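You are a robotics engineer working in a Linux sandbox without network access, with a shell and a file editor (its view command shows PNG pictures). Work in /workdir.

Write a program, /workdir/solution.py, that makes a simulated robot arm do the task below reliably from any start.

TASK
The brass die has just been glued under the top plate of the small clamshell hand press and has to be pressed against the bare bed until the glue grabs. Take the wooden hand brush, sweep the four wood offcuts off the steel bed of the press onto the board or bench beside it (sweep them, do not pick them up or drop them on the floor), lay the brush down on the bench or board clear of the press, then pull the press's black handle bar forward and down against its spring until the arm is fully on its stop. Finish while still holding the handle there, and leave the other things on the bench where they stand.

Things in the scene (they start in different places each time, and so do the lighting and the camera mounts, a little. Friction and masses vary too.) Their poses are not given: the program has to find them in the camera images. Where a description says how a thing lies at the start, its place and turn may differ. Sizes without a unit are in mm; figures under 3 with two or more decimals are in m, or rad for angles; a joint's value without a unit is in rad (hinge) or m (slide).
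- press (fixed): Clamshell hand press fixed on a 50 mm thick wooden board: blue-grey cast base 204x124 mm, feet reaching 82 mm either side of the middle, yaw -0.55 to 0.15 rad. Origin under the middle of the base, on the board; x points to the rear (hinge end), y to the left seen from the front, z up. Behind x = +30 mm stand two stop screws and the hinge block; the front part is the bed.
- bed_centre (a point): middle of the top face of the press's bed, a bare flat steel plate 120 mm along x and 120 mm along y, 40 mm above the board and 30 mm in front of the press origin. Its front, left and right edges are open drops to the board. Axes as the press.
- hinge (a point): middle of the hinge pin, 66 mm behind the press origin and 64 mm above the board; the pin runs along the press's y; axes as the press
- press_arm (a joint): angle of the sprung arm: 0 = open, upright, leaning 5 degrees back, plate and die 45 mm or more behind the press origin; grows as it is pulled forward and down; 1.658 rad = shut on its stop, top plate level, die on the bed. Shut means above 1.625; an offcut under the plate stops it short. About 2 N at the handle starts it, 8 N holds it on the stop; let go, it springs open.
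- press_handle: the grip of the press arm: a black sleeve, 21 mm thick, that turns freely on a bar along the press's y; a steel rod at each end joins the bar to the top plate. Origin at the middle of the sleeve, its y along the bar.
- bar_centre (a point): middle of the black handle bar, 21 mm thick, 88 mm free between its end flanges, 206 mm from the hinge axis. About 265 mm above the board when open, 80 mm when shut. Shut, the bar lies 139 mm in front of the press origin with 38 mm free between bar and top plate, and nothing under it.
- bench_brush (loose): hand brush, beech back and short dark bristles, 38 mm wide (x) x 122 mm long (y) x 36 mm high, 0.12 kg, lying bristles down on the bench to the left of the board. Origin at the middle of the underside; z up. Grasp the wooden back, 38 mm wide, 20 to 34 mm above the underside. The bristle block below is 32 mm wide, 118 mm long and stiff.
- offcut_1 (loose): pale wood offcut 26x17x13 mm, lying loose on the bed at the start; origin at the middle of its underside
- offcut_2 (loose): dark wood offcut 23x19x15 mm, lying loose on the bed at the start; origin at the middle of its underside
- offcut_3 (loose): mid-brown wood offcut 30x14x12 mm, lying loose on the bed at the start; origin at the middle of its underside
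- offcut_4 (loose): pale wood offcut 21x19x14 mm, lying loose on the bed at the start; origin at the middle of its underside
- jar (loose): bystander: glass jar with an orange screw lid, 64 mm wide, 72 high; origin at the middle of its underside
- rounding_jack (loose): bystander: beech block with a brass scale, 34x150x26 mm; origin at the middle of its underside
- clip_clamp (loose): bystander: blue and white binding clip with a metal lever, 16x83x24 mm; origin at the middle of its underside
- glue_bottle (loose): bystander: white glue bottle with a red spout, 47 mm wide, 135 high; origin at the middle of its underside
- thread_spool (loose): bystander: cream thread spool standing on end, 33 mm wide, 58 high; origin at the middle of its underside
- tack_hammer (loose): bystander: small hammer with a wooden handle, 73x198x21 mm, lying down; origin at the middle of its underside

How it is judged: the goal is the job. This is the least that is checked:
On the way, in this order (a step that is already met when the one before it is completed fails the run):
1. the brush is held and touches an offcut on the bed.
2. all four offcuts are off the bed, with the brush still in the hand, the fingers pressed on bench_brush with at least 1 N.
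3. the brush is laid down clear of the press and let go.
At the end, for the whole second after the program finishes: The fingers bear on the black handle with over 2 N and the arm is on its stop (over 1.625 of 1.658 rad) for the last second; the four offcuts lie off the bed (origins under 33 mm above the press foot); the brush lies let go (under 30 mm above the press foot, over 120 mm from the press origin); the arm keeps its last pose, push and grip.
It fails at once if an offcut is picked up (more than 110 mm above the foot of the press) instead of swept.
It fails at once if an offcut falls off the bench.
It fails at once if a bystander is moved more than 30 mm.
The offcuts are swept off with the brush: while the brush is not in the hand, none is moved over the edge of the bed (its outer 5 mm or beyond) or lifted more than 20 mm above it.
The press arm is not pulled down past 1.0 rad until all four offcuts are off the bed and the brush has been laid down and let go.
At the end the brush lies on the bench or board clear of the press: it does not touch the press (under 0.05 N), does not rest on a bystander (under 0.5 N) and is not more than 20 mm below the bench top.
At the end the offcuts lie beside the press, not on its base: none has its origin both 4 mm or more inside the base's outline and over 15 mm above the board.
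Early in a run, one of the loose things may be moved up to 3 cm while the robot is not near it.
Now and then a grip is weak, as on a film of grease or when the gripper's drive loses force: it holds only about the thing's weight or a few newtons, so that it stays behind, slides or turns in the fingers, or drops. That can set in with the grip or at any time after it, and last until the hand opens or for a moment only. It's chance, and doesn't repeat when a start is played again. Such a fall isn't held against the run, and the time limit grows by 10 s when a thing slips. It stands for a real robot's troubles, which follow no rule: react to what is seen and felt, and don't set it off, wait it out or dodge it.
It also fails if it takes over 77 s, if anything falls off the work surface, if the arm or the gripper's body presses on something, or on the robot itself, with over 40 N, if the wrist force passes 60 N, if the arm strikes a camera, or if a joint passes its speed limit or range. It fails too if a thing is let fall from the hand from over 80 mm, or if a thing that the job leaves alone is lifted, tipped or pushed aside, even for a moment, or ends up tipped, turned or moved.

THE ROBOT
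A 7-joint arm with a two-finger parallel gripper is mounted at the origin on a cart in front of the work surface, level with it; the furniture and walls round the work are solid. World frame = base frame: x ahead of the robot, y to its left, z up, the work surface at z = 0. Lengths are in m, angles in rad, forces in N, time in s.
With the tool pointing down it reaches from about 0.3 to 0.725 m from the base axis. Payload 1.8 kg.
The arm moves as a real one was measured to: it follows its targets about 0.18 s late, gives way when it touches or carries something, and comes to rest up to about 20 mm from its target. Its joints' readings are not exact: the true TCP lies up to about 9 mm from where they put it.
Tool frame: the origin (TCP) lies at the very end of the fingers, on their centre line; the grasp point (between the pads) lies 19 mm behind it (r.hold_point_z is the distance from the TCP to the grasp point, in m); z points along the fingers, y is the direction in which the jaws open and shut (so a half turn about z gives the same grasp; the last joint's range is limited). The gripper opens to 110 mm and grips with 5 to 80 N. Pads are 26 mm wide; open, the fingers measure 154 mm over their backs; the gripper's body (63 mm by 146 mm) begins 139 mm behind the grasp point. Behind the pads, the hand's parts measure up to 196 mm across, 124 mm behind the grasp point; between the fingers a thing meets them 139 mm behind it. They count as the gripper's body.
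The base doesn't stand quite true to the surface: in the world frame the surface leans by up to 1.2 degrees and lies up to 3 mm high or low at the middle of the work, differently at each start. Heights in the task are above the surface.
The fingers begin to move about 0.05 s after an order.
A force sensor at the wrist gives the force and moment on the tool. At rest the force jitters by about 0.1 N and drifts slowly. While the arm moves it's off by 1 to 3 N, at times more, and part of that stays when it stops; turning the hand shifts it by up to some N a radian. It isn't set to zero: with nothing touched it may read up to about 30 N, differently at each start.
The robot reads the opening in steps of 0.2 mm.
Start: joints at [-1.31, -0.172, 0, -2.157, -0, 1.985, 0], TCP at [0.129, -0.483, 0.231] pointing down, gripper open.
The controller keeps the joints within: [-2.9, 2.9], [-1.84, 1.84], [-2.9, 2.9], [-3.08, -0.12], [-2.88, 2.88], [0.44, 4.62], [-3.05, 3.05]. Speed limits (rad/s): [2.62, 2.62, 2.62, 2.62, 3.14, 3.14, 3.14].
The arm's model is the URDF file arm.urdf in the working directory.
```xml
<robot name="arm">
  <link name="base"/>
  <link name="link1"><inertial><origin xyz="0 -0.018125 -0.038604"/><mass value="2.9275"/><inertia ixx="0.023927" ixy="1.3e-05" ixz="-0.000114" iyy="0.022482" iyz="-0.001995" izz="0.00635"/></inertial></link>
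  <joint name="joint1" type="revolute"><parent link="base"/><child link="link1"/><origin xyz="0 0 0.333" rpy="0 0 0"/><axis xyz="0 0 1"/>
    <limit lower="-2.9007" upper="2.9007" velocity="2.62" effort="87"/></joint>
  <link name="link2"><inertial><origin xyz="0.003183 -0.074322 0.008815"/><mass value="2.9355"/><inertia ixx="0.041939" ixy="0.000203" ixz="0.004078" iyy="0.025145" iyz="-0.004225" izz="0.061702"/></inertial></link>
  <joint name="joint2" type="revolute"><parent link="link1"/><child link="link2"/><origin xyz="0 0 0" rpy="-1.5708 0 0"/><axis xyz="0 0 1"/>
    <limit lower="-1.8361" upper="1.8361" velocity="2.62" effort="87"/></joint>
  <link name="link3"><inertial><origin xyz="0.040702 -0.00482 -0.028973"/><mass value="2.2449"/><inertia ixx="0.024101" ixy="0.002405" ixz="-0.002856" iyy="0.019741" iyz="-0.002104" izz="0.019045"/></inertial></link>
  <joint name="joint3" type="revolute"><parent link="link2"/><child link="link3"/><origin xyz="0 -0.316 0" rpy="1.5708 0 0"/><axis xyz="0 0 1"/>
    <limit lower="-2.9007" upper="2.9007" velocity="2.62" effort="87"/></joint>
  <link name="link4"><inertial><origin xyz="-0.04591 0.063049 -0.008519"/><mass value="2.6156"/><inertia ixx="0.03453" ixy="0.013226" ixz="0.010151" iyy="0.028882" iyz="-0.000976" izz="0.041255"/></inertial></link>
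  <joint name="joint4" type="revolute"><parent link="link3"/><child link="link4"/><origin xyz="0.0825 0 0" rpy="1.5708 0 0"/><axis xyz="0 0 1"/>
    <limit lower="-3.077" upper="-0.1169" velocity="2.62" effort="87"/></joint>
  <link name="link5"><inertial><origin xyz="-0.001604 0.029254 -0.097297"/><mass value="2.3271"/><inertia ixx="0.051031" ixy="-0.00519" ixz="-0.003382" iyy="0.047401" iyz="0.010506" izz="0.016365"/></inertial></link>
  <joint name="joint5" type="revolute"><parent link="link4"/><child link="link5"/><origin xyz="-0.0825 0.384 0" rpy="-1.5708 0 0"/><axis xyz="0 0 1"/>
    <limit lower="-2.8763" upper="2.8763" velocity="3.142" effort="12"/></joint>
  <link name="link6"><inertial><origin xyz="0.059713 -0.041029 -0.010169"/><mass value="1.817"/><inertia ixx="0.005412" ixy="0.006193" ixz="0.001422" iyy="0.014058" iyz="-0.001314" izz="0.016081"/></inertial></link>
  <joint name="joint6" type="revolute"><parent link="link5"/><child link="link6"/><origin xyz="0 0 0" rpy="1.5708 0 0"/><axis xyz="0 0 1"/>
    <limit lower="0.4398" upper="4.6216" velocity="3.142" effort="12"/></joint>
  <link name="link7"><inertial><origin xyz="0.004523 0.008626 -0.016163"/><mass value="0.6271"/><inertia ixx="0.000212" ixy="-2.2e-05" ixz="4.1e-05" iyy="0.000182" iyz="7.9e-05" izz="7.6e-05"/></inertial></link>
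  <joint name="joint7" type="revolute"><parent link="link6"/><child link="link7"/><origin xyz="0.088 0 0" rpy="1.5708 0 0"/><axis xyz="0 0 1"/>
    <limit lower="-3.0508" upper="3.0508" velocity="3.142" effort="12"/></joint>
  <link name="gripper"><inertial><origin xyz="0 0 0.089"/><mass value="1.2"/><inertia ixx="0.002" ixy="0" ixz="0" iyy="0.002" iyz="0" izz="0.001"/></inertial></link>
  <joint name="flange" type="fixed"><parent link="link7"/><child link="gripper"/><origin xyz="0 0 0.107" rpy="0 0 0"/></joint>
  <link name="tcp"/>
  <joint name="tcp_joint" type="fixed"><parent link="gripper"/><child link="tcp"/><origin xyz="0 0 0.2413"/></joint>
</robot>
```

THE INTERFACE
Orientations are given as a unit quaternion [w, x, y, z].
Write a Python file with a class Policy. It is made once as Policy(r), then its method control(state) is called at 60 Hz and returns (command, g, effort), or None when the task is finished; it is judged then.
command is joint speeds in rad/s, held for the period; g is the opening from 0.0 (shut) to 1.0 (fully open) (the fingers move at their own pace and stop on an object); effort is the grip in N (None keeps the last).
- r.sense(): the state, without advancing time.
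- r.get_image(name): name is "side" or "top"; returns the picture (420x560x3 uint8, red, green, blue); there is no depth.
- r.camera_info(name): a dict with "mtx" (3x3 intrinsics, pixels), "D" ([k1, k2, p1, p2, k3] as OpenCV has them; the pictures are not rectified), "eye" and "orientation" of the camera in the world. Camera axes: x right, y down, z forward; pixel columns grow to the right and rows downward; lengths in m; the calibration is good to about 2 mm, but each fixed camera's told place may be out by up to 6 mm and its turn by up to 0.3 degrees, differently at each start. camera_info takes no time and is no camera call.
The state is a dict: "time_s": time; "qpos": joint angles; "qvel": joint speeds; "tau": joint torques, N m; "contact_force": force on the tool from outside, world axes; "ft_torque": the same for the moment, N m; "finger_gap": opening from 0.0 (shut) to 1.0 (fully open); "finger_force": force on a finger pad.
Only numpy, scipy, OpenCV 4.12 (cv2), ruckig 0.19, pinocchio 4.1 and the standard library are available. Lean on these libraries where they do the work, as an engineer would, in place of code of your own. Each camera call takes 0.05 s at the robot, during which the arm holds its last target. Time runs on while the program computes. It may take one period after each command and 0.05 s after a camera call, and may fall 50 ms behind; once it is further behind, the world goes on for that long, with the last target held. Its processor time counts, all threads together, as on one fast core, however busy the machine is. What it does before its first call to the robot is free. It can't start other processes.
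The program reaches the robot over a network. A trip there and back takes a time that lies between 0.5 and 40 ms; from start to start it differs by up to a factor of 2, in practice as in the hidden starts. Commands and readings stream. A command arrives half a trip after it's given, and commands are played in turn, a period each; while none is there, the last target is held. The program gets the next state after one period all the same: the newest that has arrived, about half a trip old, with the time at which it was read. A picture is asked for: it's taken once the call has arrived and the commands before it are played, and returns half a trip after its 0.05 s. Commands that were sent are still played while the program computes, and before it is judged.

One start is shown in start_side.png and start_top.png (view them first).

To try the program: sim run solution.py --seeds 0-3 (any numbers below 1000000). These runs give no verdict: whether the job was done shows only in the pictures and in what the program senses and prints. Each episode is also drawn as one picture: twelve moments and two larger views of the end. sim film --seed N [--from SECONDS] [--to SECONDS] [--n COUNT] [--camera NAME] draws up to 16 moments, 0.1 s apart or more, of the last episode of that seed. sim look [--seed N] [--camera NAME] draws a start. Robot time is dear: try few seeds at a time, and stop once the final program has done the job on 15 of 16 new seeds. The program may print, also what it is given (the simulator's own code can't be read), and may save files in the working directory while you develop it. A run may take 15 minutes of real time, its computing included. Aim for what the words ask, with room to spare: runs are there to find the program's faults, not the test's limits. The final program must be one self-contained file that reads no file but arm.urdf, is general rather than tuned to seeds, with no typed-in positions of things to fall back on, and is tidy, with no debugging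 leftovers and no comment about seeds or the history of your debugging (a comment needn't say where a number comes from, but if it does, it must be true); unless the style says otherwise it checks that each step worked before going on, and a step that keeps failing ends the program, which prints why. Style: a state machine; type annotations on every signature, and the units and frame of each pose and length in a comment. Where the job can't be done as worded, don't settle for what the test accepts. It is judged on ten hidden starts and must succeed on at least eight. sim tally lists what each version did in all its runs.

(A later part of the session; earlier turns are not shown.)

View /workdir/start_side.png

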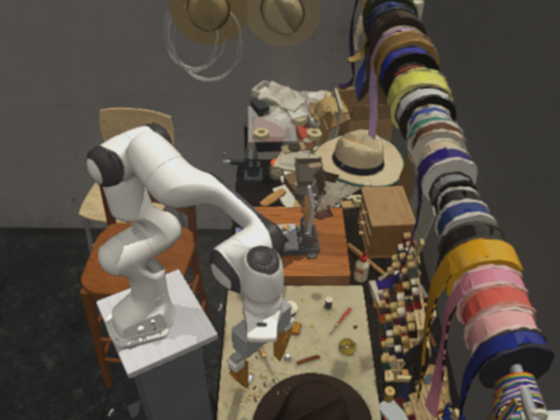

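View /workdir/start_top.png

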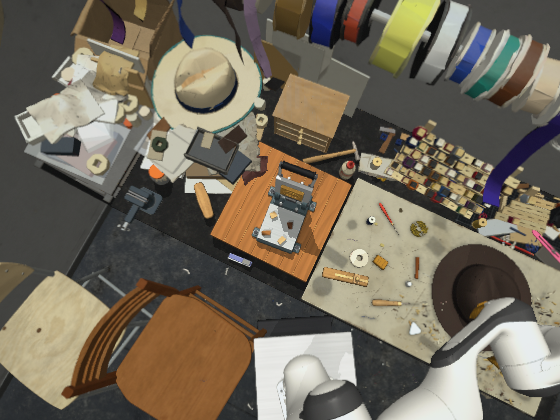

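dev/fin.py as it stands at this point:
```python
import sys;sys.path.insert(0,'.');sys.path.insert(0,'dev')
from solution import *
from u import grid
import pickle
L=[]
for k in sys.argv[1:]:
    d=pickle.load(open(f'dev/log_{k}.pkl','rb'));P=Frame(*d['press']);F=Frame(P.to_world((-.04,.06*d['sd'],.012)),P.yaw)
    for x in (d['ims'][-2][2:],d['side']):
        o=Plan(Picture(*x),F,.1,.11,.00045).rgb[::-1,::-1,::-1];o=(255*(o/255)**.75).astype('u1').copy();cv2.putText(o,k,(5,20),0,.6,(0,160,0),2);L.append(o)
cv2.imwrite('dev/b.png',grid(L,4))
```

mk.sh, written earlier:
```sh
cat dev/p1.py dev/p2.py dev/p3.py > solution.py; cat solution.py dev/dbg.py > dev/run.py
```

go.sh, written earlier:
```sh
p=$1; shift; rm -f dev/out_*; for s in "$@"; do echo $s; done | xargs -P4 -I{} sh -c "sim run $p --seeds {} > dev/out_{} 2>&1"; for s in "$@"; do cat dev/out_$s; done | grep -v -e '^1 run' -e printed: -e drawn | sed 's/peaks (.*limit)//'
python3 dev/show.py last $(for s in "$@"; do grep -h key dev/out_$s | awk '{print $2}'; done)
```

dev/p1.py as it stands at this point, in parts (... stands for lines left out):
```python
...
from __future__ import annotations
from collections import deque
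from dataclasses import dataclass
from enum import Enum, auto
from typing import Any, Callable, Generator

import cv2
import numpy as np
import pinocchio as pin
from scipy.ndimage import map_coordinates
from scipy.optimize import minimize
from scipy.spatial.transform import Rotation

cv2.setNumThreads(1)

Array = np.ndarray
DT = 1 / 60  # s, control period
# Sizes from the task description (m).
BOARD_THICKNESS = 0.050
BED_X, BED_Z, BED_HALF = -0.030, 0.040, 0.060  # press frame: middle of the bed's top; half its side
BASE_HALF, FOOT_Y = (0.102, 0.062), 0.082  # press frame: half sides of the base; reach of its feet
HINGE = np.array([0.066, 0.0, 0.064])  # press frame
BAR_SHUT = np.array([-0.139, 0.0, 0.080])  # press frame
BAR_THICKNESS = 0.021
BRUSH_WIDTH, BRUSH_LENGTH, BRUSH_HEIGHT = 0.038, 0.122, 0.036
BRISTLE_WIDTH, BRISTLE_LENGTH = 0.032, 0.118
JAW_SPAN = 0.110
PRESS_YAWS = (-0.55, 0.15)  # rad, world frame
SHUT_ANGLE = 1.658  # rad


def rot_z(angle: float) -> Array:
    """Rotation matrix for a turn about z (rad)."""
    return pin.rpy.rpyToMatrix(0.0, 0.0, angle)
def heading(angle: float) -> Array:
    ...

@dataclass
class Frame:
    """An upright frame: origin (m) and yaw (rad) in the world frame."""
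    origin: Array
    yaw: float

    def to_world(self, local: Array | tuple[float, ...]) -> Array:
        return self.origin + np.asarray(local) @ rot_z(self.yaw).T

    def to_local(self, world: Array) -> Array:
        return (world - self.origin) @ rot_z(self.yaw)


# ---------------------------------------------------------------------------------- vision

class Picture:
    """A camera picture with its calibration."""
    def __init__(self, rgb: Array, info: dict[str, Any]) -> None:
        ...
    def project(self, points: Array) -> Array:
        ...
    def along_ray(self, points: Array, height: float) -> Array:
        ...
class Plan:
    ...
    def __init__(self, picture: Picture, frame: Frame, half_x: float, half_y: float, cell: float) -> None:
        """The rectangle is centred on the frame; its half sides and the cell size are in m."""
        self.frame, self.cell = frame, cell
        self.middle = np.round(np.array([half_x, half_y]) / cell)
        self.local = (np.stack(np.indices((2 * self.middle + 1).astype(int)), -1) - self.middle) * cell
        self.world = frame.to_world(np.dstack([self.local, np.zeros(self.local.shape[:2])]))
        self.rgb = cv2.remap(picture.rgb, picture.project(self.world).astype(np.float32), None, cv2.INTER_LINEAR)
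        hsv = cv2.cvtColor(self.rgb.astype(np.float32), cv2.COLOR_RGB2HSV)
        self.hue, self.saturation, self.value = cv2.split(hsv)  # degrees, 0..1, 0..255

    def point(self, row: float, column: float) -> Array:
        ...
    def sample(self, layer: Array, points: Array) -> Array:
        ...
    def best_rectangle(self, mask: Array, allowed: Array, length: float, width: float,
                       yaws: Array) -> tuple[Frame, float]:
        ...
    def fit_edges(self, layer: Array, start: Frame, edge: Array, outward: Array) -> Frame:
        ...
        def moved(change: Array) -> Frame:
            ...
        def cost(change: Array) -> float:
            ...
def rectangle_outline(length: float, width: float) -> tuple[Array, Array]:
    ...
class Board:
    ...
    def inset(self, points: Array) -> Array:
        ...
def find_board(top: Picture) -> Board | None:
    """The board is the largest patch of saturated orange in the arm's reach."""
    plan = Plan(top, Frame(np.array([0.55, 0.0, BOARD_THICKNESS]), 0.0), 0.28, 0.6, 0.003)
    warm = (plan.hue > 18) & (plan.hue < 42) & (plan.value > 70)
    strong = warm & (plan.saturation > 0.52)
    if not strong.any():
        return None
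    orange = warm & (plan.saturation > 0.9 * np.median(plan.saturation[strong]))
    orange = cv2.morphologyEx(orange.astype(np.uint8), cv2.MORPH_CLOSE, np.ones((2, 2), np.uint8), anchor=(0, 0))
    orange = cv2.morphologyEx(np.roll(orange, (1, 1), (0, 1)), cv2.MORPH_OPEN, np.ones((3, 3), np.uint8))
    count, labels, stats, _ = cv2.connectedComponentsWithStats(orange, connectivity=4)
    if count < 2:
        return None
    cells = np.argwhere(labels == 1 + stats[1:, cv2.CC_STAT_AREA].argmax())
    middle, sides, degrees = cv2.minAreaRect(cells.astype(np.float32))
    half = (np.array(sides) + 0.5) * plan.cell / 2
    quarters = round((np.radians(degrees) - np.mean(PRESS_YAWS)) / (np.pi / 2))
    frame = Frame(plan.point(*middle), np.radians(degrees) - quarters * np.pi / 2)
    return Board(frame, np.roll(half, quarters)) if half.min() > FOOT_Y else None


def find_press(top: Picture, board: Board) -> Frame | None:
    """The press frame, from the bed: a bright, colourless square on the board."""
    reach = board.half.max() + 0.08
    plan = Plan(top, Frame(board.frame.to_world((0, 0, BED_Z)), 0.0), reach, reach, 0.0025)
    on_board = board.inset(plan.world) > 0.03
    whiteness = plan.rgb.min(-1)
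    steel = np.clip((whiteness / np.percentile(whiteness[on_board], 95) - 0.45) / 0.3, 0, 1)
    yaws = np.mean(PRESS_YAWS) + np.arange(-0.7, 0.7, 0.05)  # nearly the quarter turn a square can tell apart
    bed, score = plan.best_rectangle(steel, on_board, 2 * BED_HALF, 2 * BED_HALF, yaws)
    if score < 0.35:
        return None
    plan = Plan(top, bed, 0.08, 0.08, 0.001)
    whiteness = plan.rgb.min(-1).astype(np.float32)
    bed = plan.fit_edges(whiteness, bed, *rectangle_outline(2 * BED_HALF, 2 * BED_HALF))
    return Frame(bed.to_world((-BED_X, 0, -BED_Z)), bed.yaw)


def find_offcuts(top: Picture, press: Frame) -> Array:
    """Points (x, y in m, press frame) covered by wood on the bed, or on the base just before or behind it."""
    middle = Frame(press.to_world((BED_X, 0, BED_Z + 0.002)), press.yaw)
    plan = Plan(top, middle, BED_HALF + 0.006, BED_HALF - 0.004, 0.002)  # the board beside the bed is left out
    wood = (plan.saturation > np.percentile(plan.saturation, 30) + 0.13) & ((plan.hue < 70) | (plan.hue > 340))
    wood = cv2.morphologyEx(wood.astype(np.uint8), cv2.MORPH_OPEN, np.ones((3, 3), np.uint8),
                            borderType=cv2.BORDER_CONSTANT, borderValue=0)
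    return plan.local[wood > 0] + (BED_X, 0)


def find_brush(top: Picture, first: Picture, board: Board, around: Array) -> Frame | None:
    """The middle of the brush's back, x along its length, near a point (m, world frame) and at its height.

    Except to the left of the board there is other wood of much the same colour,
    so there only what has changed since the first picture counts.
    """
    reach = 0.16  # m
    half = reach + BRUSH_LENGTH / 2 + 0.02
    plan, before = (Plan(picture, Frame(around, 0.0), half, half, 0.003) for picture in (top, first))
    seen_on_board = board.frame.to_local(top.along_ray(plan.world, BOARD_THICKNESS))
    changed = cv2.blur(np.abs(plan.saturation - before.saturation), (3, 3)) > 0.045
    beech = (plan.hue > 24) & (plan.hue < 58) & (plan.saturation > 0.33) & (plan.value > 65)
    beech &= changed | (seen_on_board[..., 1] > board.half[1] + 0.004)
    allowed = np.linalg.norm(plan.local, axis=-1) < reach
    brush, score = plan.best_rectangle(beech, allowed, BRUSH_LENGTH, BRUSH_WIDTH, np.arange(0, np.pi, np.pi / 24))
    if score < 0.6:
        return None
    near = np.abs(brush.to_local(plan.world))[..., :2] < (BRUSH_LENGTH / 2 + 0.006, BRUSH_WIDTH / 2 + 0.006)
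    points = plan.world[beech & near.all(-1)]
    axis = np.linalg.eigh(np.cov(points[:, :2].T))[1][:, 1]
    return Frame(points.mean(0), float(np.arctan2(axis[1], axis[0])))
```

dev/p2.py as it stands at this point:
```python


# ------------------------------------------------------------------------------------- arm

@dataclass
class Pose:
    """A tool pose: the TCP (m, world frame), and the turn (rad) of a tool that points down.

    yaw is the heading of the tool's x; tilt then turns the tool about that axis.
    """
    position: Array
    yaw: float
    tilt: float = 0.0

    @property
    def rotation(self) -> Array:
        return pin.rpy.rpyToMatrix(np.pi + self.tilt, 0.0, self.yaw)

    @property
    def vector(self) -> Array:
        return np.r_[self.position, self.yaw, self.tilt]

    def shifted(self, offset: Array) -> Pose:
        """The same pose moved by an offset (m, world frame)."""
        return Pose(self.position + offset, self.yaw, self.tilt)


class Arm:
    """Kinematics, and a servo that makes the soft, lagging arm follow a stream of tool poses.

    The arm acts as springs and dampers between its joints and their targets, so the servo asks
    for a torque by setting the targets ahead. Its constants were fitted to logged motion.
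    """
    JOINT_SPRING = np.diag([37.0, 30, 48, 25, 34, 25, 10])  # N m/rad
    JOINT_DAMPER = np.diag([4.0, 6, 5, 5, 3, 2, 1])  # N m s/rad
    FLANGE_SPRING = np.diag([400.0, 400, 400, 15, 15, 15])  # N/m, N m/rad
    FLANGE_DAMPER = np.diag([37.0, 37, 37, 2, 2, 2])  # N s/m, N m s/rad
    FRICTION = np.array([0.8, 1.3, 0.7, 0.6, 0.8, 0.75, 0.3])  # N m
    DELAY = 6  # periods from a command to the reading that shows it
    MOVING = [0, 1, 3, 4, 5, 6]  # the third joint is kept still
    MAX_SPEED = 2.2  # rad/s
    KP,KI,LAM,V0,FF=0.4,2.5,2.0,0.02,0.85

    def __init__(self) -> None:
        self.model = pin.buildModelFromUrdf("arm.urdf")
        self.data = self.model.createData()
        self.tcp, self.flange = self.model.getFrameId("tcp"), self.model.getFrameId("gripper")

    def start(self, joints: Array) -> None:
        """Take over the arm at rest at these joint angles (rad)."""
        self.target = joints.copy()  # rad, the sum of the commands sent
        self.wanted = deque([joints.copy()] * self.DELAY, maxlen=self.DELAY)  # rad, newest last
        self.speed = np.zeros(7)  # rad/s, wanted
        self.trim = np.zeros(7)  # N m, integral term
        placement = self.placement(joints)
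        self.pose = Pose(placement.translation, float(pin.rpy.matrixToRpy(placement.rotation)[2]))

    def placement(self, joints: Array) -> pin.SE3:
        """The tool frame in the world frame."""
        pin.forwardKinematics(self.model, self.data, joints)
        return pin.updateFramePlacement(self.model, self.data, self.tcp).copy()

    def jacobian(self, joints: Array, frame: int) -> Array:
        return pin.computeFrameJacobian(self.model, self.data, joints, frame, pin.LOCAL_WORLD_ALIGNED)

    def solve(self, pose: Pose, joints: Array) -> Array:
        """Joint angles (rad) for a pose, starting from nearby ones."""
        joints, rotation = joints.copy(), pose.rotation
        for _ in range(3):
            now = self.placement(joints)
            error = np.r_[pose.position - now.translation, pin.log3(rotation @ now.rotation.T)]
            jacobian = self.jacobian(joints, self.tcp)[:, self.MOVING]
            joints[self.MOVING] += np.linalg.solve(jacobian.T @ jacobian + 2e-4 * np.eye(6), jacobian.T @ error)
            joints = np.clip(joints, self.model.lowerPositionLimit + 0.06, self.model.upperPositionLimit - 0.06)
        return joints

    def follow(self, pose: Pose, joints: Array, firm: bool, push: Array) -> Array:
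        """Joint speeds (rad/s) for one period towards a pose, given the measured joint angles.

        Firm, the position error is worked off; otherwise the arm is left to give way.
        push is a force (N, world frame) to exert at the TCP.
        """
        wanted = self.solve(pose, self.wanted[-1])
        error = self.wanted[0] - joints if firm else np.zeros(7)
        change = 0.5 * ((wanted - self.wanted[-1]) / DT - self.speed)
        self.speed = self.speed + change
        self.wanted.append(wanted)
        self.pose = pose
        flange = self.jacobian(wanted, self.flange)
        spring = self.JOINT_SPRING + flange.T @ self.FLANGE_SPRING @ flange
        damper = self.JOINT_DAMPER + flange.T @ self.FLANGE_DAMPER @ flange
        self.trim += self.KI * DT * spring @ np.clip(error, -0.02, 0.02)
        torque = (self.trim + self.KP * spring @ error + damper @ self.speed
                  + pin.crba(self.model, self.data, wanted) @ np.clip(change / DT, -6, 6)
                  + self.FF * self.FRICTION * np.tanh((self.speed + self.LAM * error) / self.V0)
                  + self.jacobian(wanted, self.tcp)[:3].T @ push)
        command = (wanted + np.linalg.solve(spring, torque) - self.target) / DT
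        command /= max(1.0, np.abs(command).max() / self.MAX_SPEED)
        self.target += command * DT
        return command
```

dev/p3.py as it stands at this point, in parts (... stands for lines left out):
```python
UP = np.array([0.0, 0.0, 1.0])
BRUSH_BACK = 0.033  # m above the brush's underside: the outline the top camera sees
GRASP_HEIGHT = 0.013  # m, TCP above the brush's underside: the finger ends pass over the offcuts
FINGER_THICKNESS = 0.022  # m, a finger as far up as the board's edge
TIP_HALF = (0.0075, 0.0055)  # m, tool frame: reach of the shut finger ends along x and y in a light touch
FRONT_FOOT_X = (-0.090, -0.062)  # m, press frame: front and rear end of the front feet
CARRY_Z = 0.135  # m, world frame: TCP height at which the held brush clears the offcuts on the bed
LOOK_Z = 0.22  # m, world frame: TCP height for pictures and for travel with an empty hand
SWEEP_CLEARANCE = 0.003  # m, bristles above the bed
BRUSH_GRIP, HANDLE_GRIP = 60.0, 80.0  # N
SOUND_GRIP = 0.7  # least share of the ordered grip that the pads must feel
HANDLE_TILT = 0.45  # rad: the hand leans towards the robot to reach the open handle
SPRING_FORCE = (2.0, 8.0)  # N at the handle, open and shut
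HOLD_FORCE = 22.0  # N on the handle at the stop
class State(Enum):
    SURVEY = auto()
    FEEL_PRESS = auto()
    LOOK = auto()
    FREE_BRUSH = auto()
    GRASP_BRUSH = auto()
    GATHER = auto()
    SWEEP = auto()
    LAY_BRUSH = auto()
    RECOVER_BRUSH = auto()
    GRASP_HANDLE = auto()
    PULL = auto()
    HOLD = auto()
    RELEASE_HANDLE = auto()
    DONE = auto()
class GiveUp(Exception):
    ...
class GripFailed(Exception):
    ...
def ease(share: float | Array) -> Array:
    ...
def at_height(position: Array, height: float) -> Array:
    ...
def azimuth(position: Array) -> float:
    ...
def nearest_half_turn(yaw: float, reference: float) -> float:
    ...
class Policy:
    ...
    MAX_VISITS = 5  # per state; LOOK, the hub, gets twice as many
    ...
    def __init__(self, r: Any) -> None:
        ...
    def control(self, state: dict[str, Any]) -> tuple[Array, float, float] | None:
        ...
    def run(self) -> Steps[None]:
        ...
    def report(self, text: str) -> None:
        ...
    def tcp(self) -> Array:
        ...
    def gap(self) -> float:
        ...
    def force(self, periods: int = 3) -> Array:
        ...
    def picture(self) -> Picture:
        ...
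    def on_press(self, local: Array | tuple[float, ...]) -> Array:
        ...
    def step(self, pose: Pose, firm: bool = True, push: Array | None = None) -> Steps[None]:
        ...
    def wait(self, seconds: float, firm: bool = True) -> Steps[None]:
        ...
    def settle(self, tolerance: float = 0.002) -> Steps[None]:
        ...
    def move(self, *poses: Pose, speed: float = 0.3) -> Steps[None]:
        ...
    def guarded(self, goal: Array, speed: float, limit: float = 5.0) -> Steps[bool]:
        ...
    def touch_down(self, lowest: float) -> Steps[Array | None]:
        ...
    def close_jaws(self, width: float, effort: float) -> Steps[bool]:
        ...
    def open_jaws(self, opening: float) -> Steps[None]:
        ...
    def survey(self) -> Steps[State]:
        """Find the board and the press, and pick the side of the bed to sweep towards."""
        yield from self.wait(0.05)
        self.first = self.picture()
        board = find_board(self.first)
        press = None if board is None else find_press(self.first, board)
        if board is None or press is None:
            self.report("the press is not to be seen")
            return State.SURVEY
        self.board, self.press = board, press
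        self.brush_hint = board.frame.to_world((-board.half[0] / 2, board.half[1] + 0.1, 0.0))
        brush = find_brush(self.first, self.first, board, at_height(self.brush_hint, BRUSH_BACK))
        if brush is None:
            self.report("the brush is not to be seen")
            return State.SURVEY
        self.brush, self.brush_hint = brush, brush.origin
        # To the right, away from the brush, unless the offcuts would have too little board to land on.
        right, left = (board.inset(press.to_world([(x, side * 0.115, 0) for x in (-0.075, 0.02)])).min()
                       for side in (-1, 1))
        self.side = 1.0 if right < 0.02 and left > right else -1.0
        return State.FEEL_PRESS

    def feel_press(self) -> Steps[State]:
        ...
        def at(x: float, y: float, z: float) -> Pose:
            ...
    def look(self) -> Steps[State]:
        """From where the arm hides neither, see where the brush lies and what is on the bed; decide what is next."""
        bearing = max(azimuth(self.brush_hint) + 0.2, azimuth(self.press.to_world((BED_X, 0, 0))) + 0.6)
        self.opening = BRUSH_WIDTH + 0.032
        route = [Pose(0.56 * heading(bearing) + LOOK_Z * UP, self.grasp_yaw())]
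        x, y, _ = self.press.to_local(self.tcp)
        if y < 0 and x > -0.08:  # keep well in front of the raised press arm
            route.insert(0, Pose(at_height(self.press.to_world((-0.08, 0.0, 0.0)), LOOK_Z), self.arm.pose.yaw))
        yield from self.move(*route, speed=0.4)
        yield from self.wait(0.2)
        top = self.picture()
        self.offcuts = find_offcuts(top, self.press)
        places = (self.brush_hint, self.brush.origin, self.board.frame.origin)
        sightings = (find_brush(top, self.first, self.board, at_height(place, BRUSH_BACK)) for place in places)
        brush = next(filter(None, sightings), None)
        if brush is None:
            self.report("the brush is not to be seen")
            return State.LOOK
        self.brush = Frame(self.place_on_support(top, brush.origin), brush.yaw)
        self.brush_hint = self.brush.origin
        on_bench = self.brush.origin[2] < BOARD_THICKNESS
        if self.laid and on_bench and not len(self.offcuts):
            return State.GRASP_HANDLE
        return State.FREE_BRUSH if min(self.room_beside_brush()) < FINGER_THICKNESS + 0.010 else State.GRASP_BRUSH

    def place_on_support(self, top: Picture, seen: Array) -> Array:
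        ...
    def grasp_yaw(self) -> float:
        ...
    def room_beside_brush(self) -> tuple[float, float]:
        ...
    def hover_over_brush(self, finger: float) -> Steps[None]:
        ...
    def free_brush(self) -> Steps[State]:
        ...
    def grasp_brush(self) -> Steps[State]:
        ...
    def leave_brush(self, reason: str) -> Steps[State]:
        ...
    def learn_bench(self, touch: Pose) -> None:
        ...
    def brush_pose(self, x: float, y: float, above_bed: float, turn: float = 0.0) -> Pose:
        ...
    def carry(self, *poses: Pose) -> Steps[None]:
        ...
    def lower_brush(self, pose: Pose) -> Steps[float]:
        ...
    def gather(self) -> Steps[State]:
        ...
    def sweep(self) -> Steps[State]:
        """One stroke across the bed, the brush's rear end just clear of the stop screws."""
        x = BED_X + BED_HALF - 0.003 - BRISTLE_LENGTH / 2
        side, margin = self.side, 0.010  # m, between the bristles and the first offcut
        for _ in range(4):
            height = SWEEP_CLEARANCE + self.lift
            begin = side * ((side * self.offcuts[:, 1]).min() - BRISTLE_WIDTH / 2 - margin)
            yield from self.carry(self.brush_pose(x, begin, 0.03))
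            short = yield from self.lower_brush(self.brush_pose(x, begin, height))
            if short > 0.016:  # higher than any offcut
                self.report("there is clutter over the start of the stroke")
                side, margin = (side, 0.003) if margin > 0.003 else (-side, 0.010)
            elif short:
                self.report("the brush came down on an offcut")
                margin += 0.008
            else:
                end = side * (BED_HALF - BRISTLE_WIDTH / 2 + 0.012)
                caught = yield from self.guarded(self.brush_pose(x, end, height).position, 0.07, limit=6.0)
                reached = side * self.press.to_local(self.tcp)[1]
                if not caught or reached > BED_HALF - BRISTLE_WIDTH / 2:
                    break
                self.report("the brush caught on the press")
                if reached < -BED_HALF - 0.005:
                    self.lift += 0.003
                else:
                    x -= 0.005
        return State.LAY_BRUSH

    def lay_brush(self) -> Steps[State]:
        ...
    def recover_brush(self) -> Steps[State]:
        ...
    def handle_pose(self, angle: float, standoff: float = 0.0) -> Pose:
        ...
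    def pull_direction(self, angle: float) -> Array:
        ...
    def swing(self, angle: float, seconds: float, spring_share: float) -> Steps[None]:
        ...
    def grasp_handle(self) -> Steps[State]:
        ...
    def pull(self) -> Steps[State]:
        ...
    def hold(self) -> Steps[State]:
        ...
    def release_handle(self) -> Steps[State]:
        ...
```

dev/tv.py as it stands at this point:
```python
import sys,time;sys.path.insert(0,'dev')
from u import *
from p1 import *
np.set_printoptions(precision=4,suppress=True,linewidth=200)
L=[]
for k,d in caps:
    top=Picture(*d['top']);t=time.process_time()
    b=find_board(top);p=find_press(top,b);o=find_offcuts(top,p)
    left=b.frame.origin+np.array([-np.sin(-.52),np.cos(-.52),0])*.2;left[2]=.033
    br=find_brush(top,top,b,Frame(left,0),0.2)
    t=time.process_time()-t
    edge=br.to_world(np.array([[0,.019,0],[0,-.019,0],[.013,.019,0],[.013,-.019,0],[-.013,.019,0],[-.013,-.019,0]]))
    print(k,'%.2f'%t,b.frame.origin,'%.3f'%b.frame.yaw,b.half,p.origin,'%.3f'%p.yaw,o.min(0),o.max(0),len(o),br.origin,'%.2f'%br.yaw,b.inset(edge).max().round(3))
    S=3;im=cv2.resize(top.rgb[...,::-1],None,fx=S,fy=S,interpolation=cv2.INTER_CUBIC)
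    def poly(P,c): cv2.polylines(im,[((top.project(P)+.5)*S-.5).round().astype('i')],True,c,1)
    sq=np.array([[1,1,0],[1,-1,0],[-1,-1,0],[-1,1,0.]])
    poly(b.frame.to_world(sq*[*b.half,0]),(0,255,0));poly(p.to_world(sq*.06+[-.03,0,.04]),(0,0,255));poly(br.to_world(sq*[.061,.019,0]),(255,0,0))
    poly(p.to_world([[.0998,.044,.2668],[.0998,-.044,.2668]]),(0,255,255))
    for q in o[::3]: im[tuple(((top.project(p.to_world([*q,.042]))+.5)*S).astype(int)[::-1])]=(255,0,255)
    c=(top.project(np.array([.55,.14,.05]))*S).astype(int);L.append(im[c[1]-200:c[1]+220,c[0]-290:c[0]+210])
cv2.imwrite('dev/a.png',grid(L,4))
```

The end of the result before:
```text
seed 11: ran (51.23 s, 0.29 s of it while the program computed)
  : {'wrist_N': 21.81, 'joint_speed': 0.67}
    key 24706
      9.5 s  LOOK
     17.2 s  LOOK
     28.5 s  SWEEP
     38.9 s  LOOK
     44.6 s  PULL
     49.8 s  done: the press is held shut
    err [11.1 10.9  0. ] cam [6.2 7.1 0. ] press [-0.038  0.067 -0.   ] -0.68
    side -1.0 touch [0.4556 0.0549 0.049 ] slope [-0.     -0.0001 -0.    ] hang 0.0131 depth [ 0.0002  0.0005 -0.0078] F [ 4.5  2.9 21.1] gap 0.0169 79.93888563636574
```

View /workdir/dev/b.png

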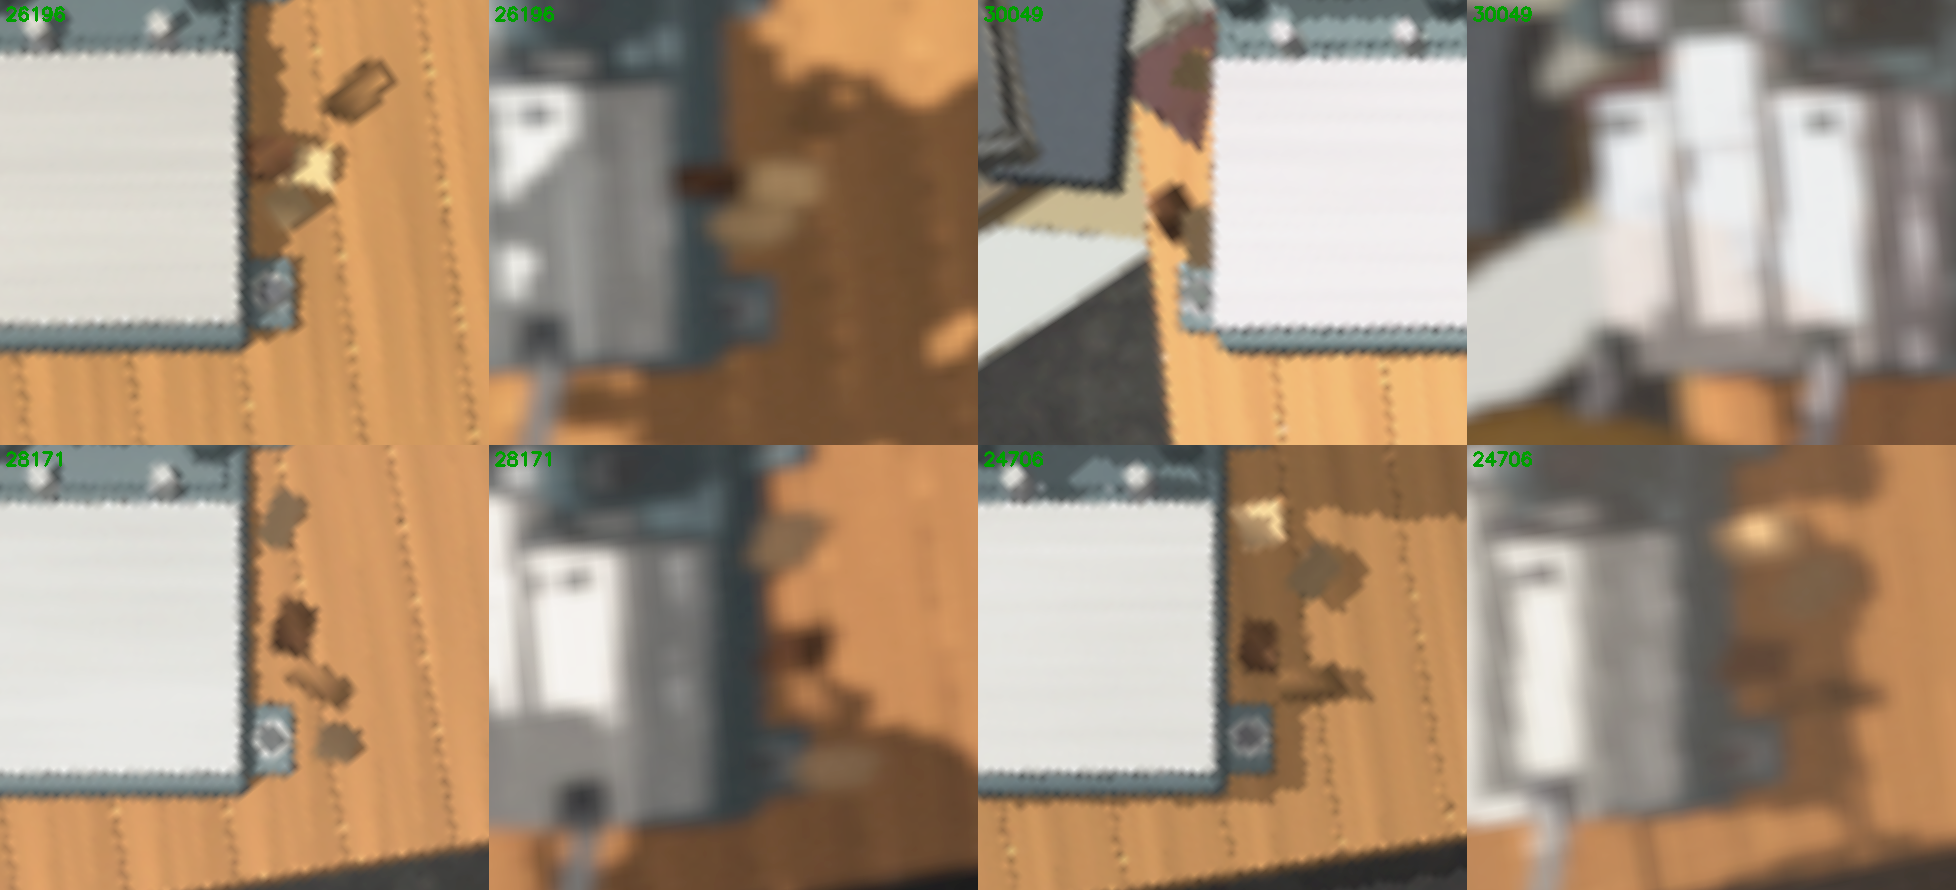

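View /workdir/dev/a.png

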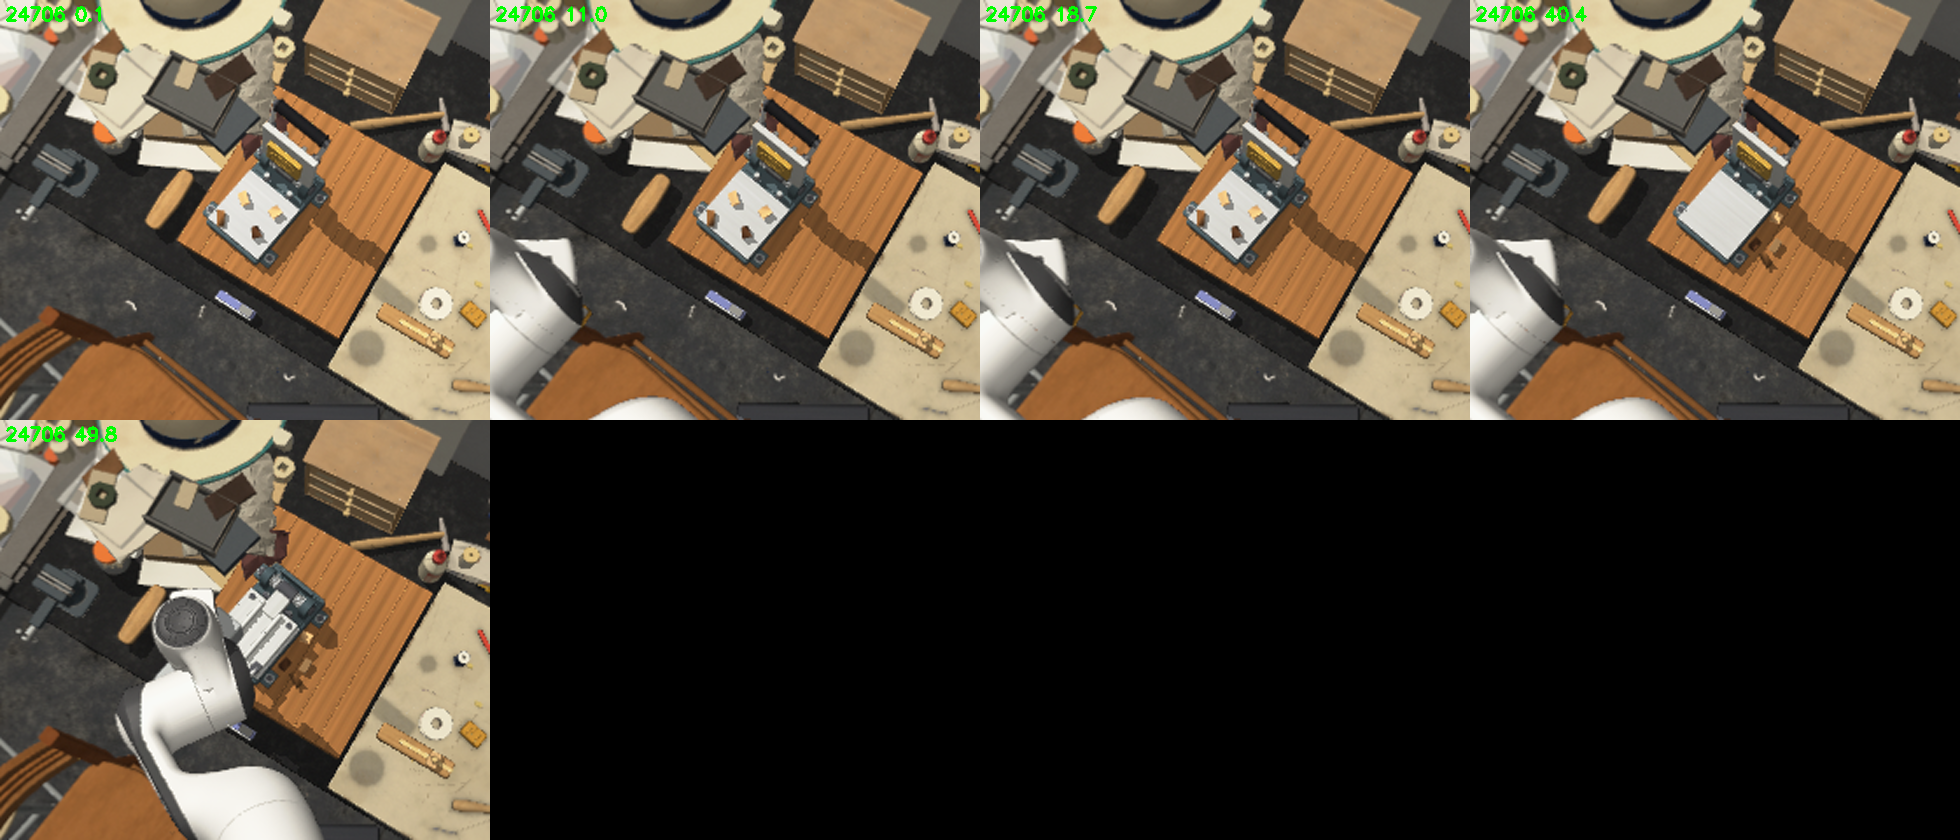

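```bash
cd /workdir; python3 - <<'E'
def rep(a,b):
    global s
    assert s.count(a)==1,a
    s=s.replace(a,b)
s=open('dev/p1.py').read()
rep("board: Board, around: Array) -> Frame | None:","board: Board, around: Array, width: float) -> Frame | None:")
rep("""    Except to the left of the board there is other wood of much the same colour,
    so there only what has changed since the first picture counts.""","""    width (m) is that of the wood seen from above. Except to the left of the board there is other
    wood of much the same colour, so there only what has changed since the first picture counts.""")
rep("BRUSH_LENGTH, BRUSH_WIDTH, np.arange","BRUSH_LENGTH, width, np.arange")
rep("(BRUSH_LENGTH / 2 + 0.006, BRUSH_WIDTH / 2 + 0.006)","(BRUSH_LENGTH / 2 + 0.006, width / 2 + 0.006)")
rep("BRUSH_WIDTH, BRUSH_LENGTH, BRUSH_HEIGHT = 0.038, 0.122, 0.036","BRUSH_WIDTH, BRUSH_LENGTH, BACK_THICKNESS = 0.038, 0.122, 0.016")
rep("PRESS_YAWS = (-0.55, 0.15)  # rad, world frame","PRESS_YAW = -0.2  # rad, world frame: middle of the range of yaws")
s=s.replace("np.mean(PRESS_YAWS)","PRESS_YAW")
rep("""    orange = cv2.morphologyEx(orange.astype(np.uint8), cv2.MORPH_CLOSE, np.ones((2, 2), np.uint8), anchor=(0, 0))
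    orange = cv2.morphologyEx(np.roll(orange, (1, 1), (0, 1)), cv2.MORPH_OPEN, np.ones((3, 3), np.uint8))
""","""    orange = binary_opening(binary_closing(orange, np.ones((2, 2))), np.ones((3, 3))).astype(np.uint8)
""")
rep("""    wood = cv2.morphologyEx(wood.astype(np.uint8), cv2.MORPH_OPEN, np.ones((3, 3), np.uint8),
                            borderType=cv2.BORDER_CONSTANT, borderValue=0)
    return plan.local[wood > 0] + (BED_X, 0)""","""    return plan.local[binary_opening(wood, np.ones((3, 3)))] + (BED_X, 0)""")
rep("import map_coordinates","import binary_closing, binary_opening, map_coordinates")
rep("""tuple[float, ...]) -> Array:
""","""tuple[float, ...]) -> Array:
        \"\"\"Points (m) of this frame in the world frame.\"\"\"
""")
rep("""world: Array) -> Array:
""","""world: Array) -> Array:
        \"\"\"Points (m) of the world frame in this frame.\"\"\"
""")
rep("        self.middle = np.round(np.array([half_x, half_y]) / cell)\n","        self.middle = np.round(np.array([half_x, half_y]) / cell)  # cells\n        # Each cell's position (m): x and y in the rectangle's frame, and in the world frame.\n")
open('dev/p1.py','w').write(s)
s=open('dev/p2.py').read()
rep("Its constants were fitted to logged motion.","Springs, dampers, friction and delay are rounded\n    from a fit to logged motion.")
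rep("""        return np.r_[self.position""","""        \"\"\"Position (m, world frame), yaw and tilt (rad) in one array, for interpolation.\"\"\"
        return np.r_[self.position""")
open('dev/p2.py','w').write(s)
s=open('dev/p3.py').read()
rep("at_height(self.brush_hint, BRUSH_BACK))","at_height(self.brush_hint, BRUSH_BACK), BRUSH_WIDTH)")
rep("""at_height(place, BRUSH_BACK)) for place in places)""","""at_height(place, BRUSH_BACK), width)
                     for width in (BRUSH_WIDTH, BACK_THICKNESS) for place in places)  # upright, or on its side""")
rep("0.07, limit=6.0","0.11, limit=7.0")
rep("end = side * (BED_HALF - BRISTLE_WIDTH / 2 + 0.012)","end = side * (BED_HALF - BRISTLE_WIDTH / 2 + 0.016)")
open('dev/p3.py','w').write(s)
E
sh dev/mk.sh; sed -i 's/Frame(left,0),0.2/left,.038/' dev/tv.py; python3 dev/tv.py | cut -c1-140; sed -i 's/-e drawn/-e "drawn, pic"/' dev/go.sh; sh dev/go.sh dev/run.py 100 101 102 103 104 105; python3 dev/fin.py $(cat dev/out_* | grep key | awk '{print $2}')
```

View /workdir/dev/b.png

```text
24242 0.28 [0.5602 0.0436 0.05  ] -0.528 [0.1819 0.1754] [0.6    0.0168 0.05  ] -0.582 [-0.08  -0.032] [0.    0.034] 416 [0.599  0.3567 0.03
seed 100: ran (43.7 s, 0.19 s of it while the program computed)
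  : {'wrist_N': 22.35, 'joint_speed': 0.61}
    key 26625
      8.9 s  LOOK
     20.8 s  SWEEP
     31.4 s  LOOK
     36.9 s  PULL
     42.2 s  done: the press is held shut
    err [ 0.3 12.   0. ] cam [-4.5  9.   0. ] press [-0.053 -0.013 -0.   ] -0.67
    side -1.0 touch [ 0.4101 -0.0161  0.0534] slope [-0.0012 -0.0027 -0.    ] hang 0.0131 depth [ 0.0001 -0.0009 -0.0028] F [ 3.2  2.8 21.9] gap 0.0169 80.15230838384014
seed 101: ran (42.03 s, 0.2 s of it while the program computed)
  : {'wrist_N': 23.29, 'joint_speed': 0.63}
    key 23276
      8.6 s  LOOK
     19.8 s  SWEEP
     29.7 s  LOOK
     35.2 s  PULL
     40.5 s  done: the press is held shut
    err [4.8 1.7 0. ] cam [-1.   1.3  0. ] press [-0.045 -0.026 -0.   ] -0.43
    side -1.0 touch [ 0.4313 -0.0452  0.0488] slope [-0.     -0.0001 -0.    ] hang 0.0134 depth [-0.0019  0.0003 -0.0102] F [ 6.2  3.9 21.2] gap 0.0169 79.99490921283723
seed 102: ran (42.63 s, 0.21 s of it while the program computed)
  : {'wrist_N': 22.37, 'joint_speed': 0.66}
    key 28640
      8.8 s  LOOK
     20.3 s  SWEEP
     29.9 s  LOOK
     36.0 s  PULL
     41.1 s  done: the press is held shut
    err [ 0.6 -4.1  0. ] cam [-5.4 -5.5  0. ] press [-0.051  0.048 -0.   ] -0.49
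    side -1.0 touch [0.4651 0.0315 0.0502] slope [0.0035 0.0138 0.    ] hang 0.0135 depth [ 0.0021  0.0029 -0.0043] F [ 4.5  4.7 21.1] gap 0.0169 79.99299208866432
seed 103: ran (42.94 s, 0.14 s of it while the program computed)
  : {'wrist_N': 22.53, 'joint_speed': 0.67}
    key 25359
      8.3 s  LOOK
     20.3 s  SWEEP
     30.4 s  LOOK
     36.4 s  PULL
     41.5 s  done: the press is held shut
    err [  5.8 -12.4   0. ] cam [  1.2 -10.3   0. ] press [-0.05  -0.011 -0.   ] -0.10
    side -1.0 touch [ 0.4652 -0.038   0.049 ] slope [0.0027 0.0074 0.    ] hang 0.0132 depth [-0.0006  0.0022 -0.0065] F [ 6.1  5.4 20.6] gap 0.0169 80.01570878899656
seed 104: ran (44.17 s, 0.13 s of it while the program computed)
  : {'wrist_N': 22.31, 'joint_speed': 0.61}
    key 27025
      9.3 s  LOOK
     21.1 s  SWEEP
     31.9 s  LOOK
     37.5 s  PULL
     42.8 s  done: the press is held shut
    err [12.3  5.5  0. ] cam [6.3 4.2 0. ] press [ 0.072  0.018 -0.   ] -0.61
    side -1.0 touch [ 0.5325 -0.0476  0.0512] slope [0.0005 0.0105 0.    ] hang 0.0134 depth [ 0.0018  0.001  -0.0027] F [ 4.4  2.3 21.7] gap 0.0169 80.3446532227099
seed 105: ran (44.23 s, 0.22 s of it while the program computed)
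  : {'wrist_N': 22.08, 'joint_speed': 0.58}
    key 28182
      9.8 s  LOOK
     21.9 s  SWEEP
     31.8 s  LOOK
     37.5 s  PULL
     42.7 s  done: the press is held shut
    err [  2.4 -12.9   0. ] cam [-3.  -9.3  0. ] press [ 0.003 -0.05  -0.   ] -0.35
    side 1.0 touch [0.547  0.117  0.0554] slope [-0.0001 -0.0003 -0.    ] hang 0.0130 depth [ 0.0005 -0.0003 -0.0024] F [ 5.8  2.6 21.4] gap 0.0169 80.16758082434535
Traceback (most recent call last):
  File "/workdir/dev/tv.py", line 12, in <module>
    edge=br.to_world(np.array([[0,.019,0],[0,-.019,0],[.013,.019,0],[.013,-.019,0],[-.013,.019,0],[-.013,-.019,0]]))
         ^^^^^^^^^^^
AttributeError: 'NoneType' object has no attribute 'to_world'
```

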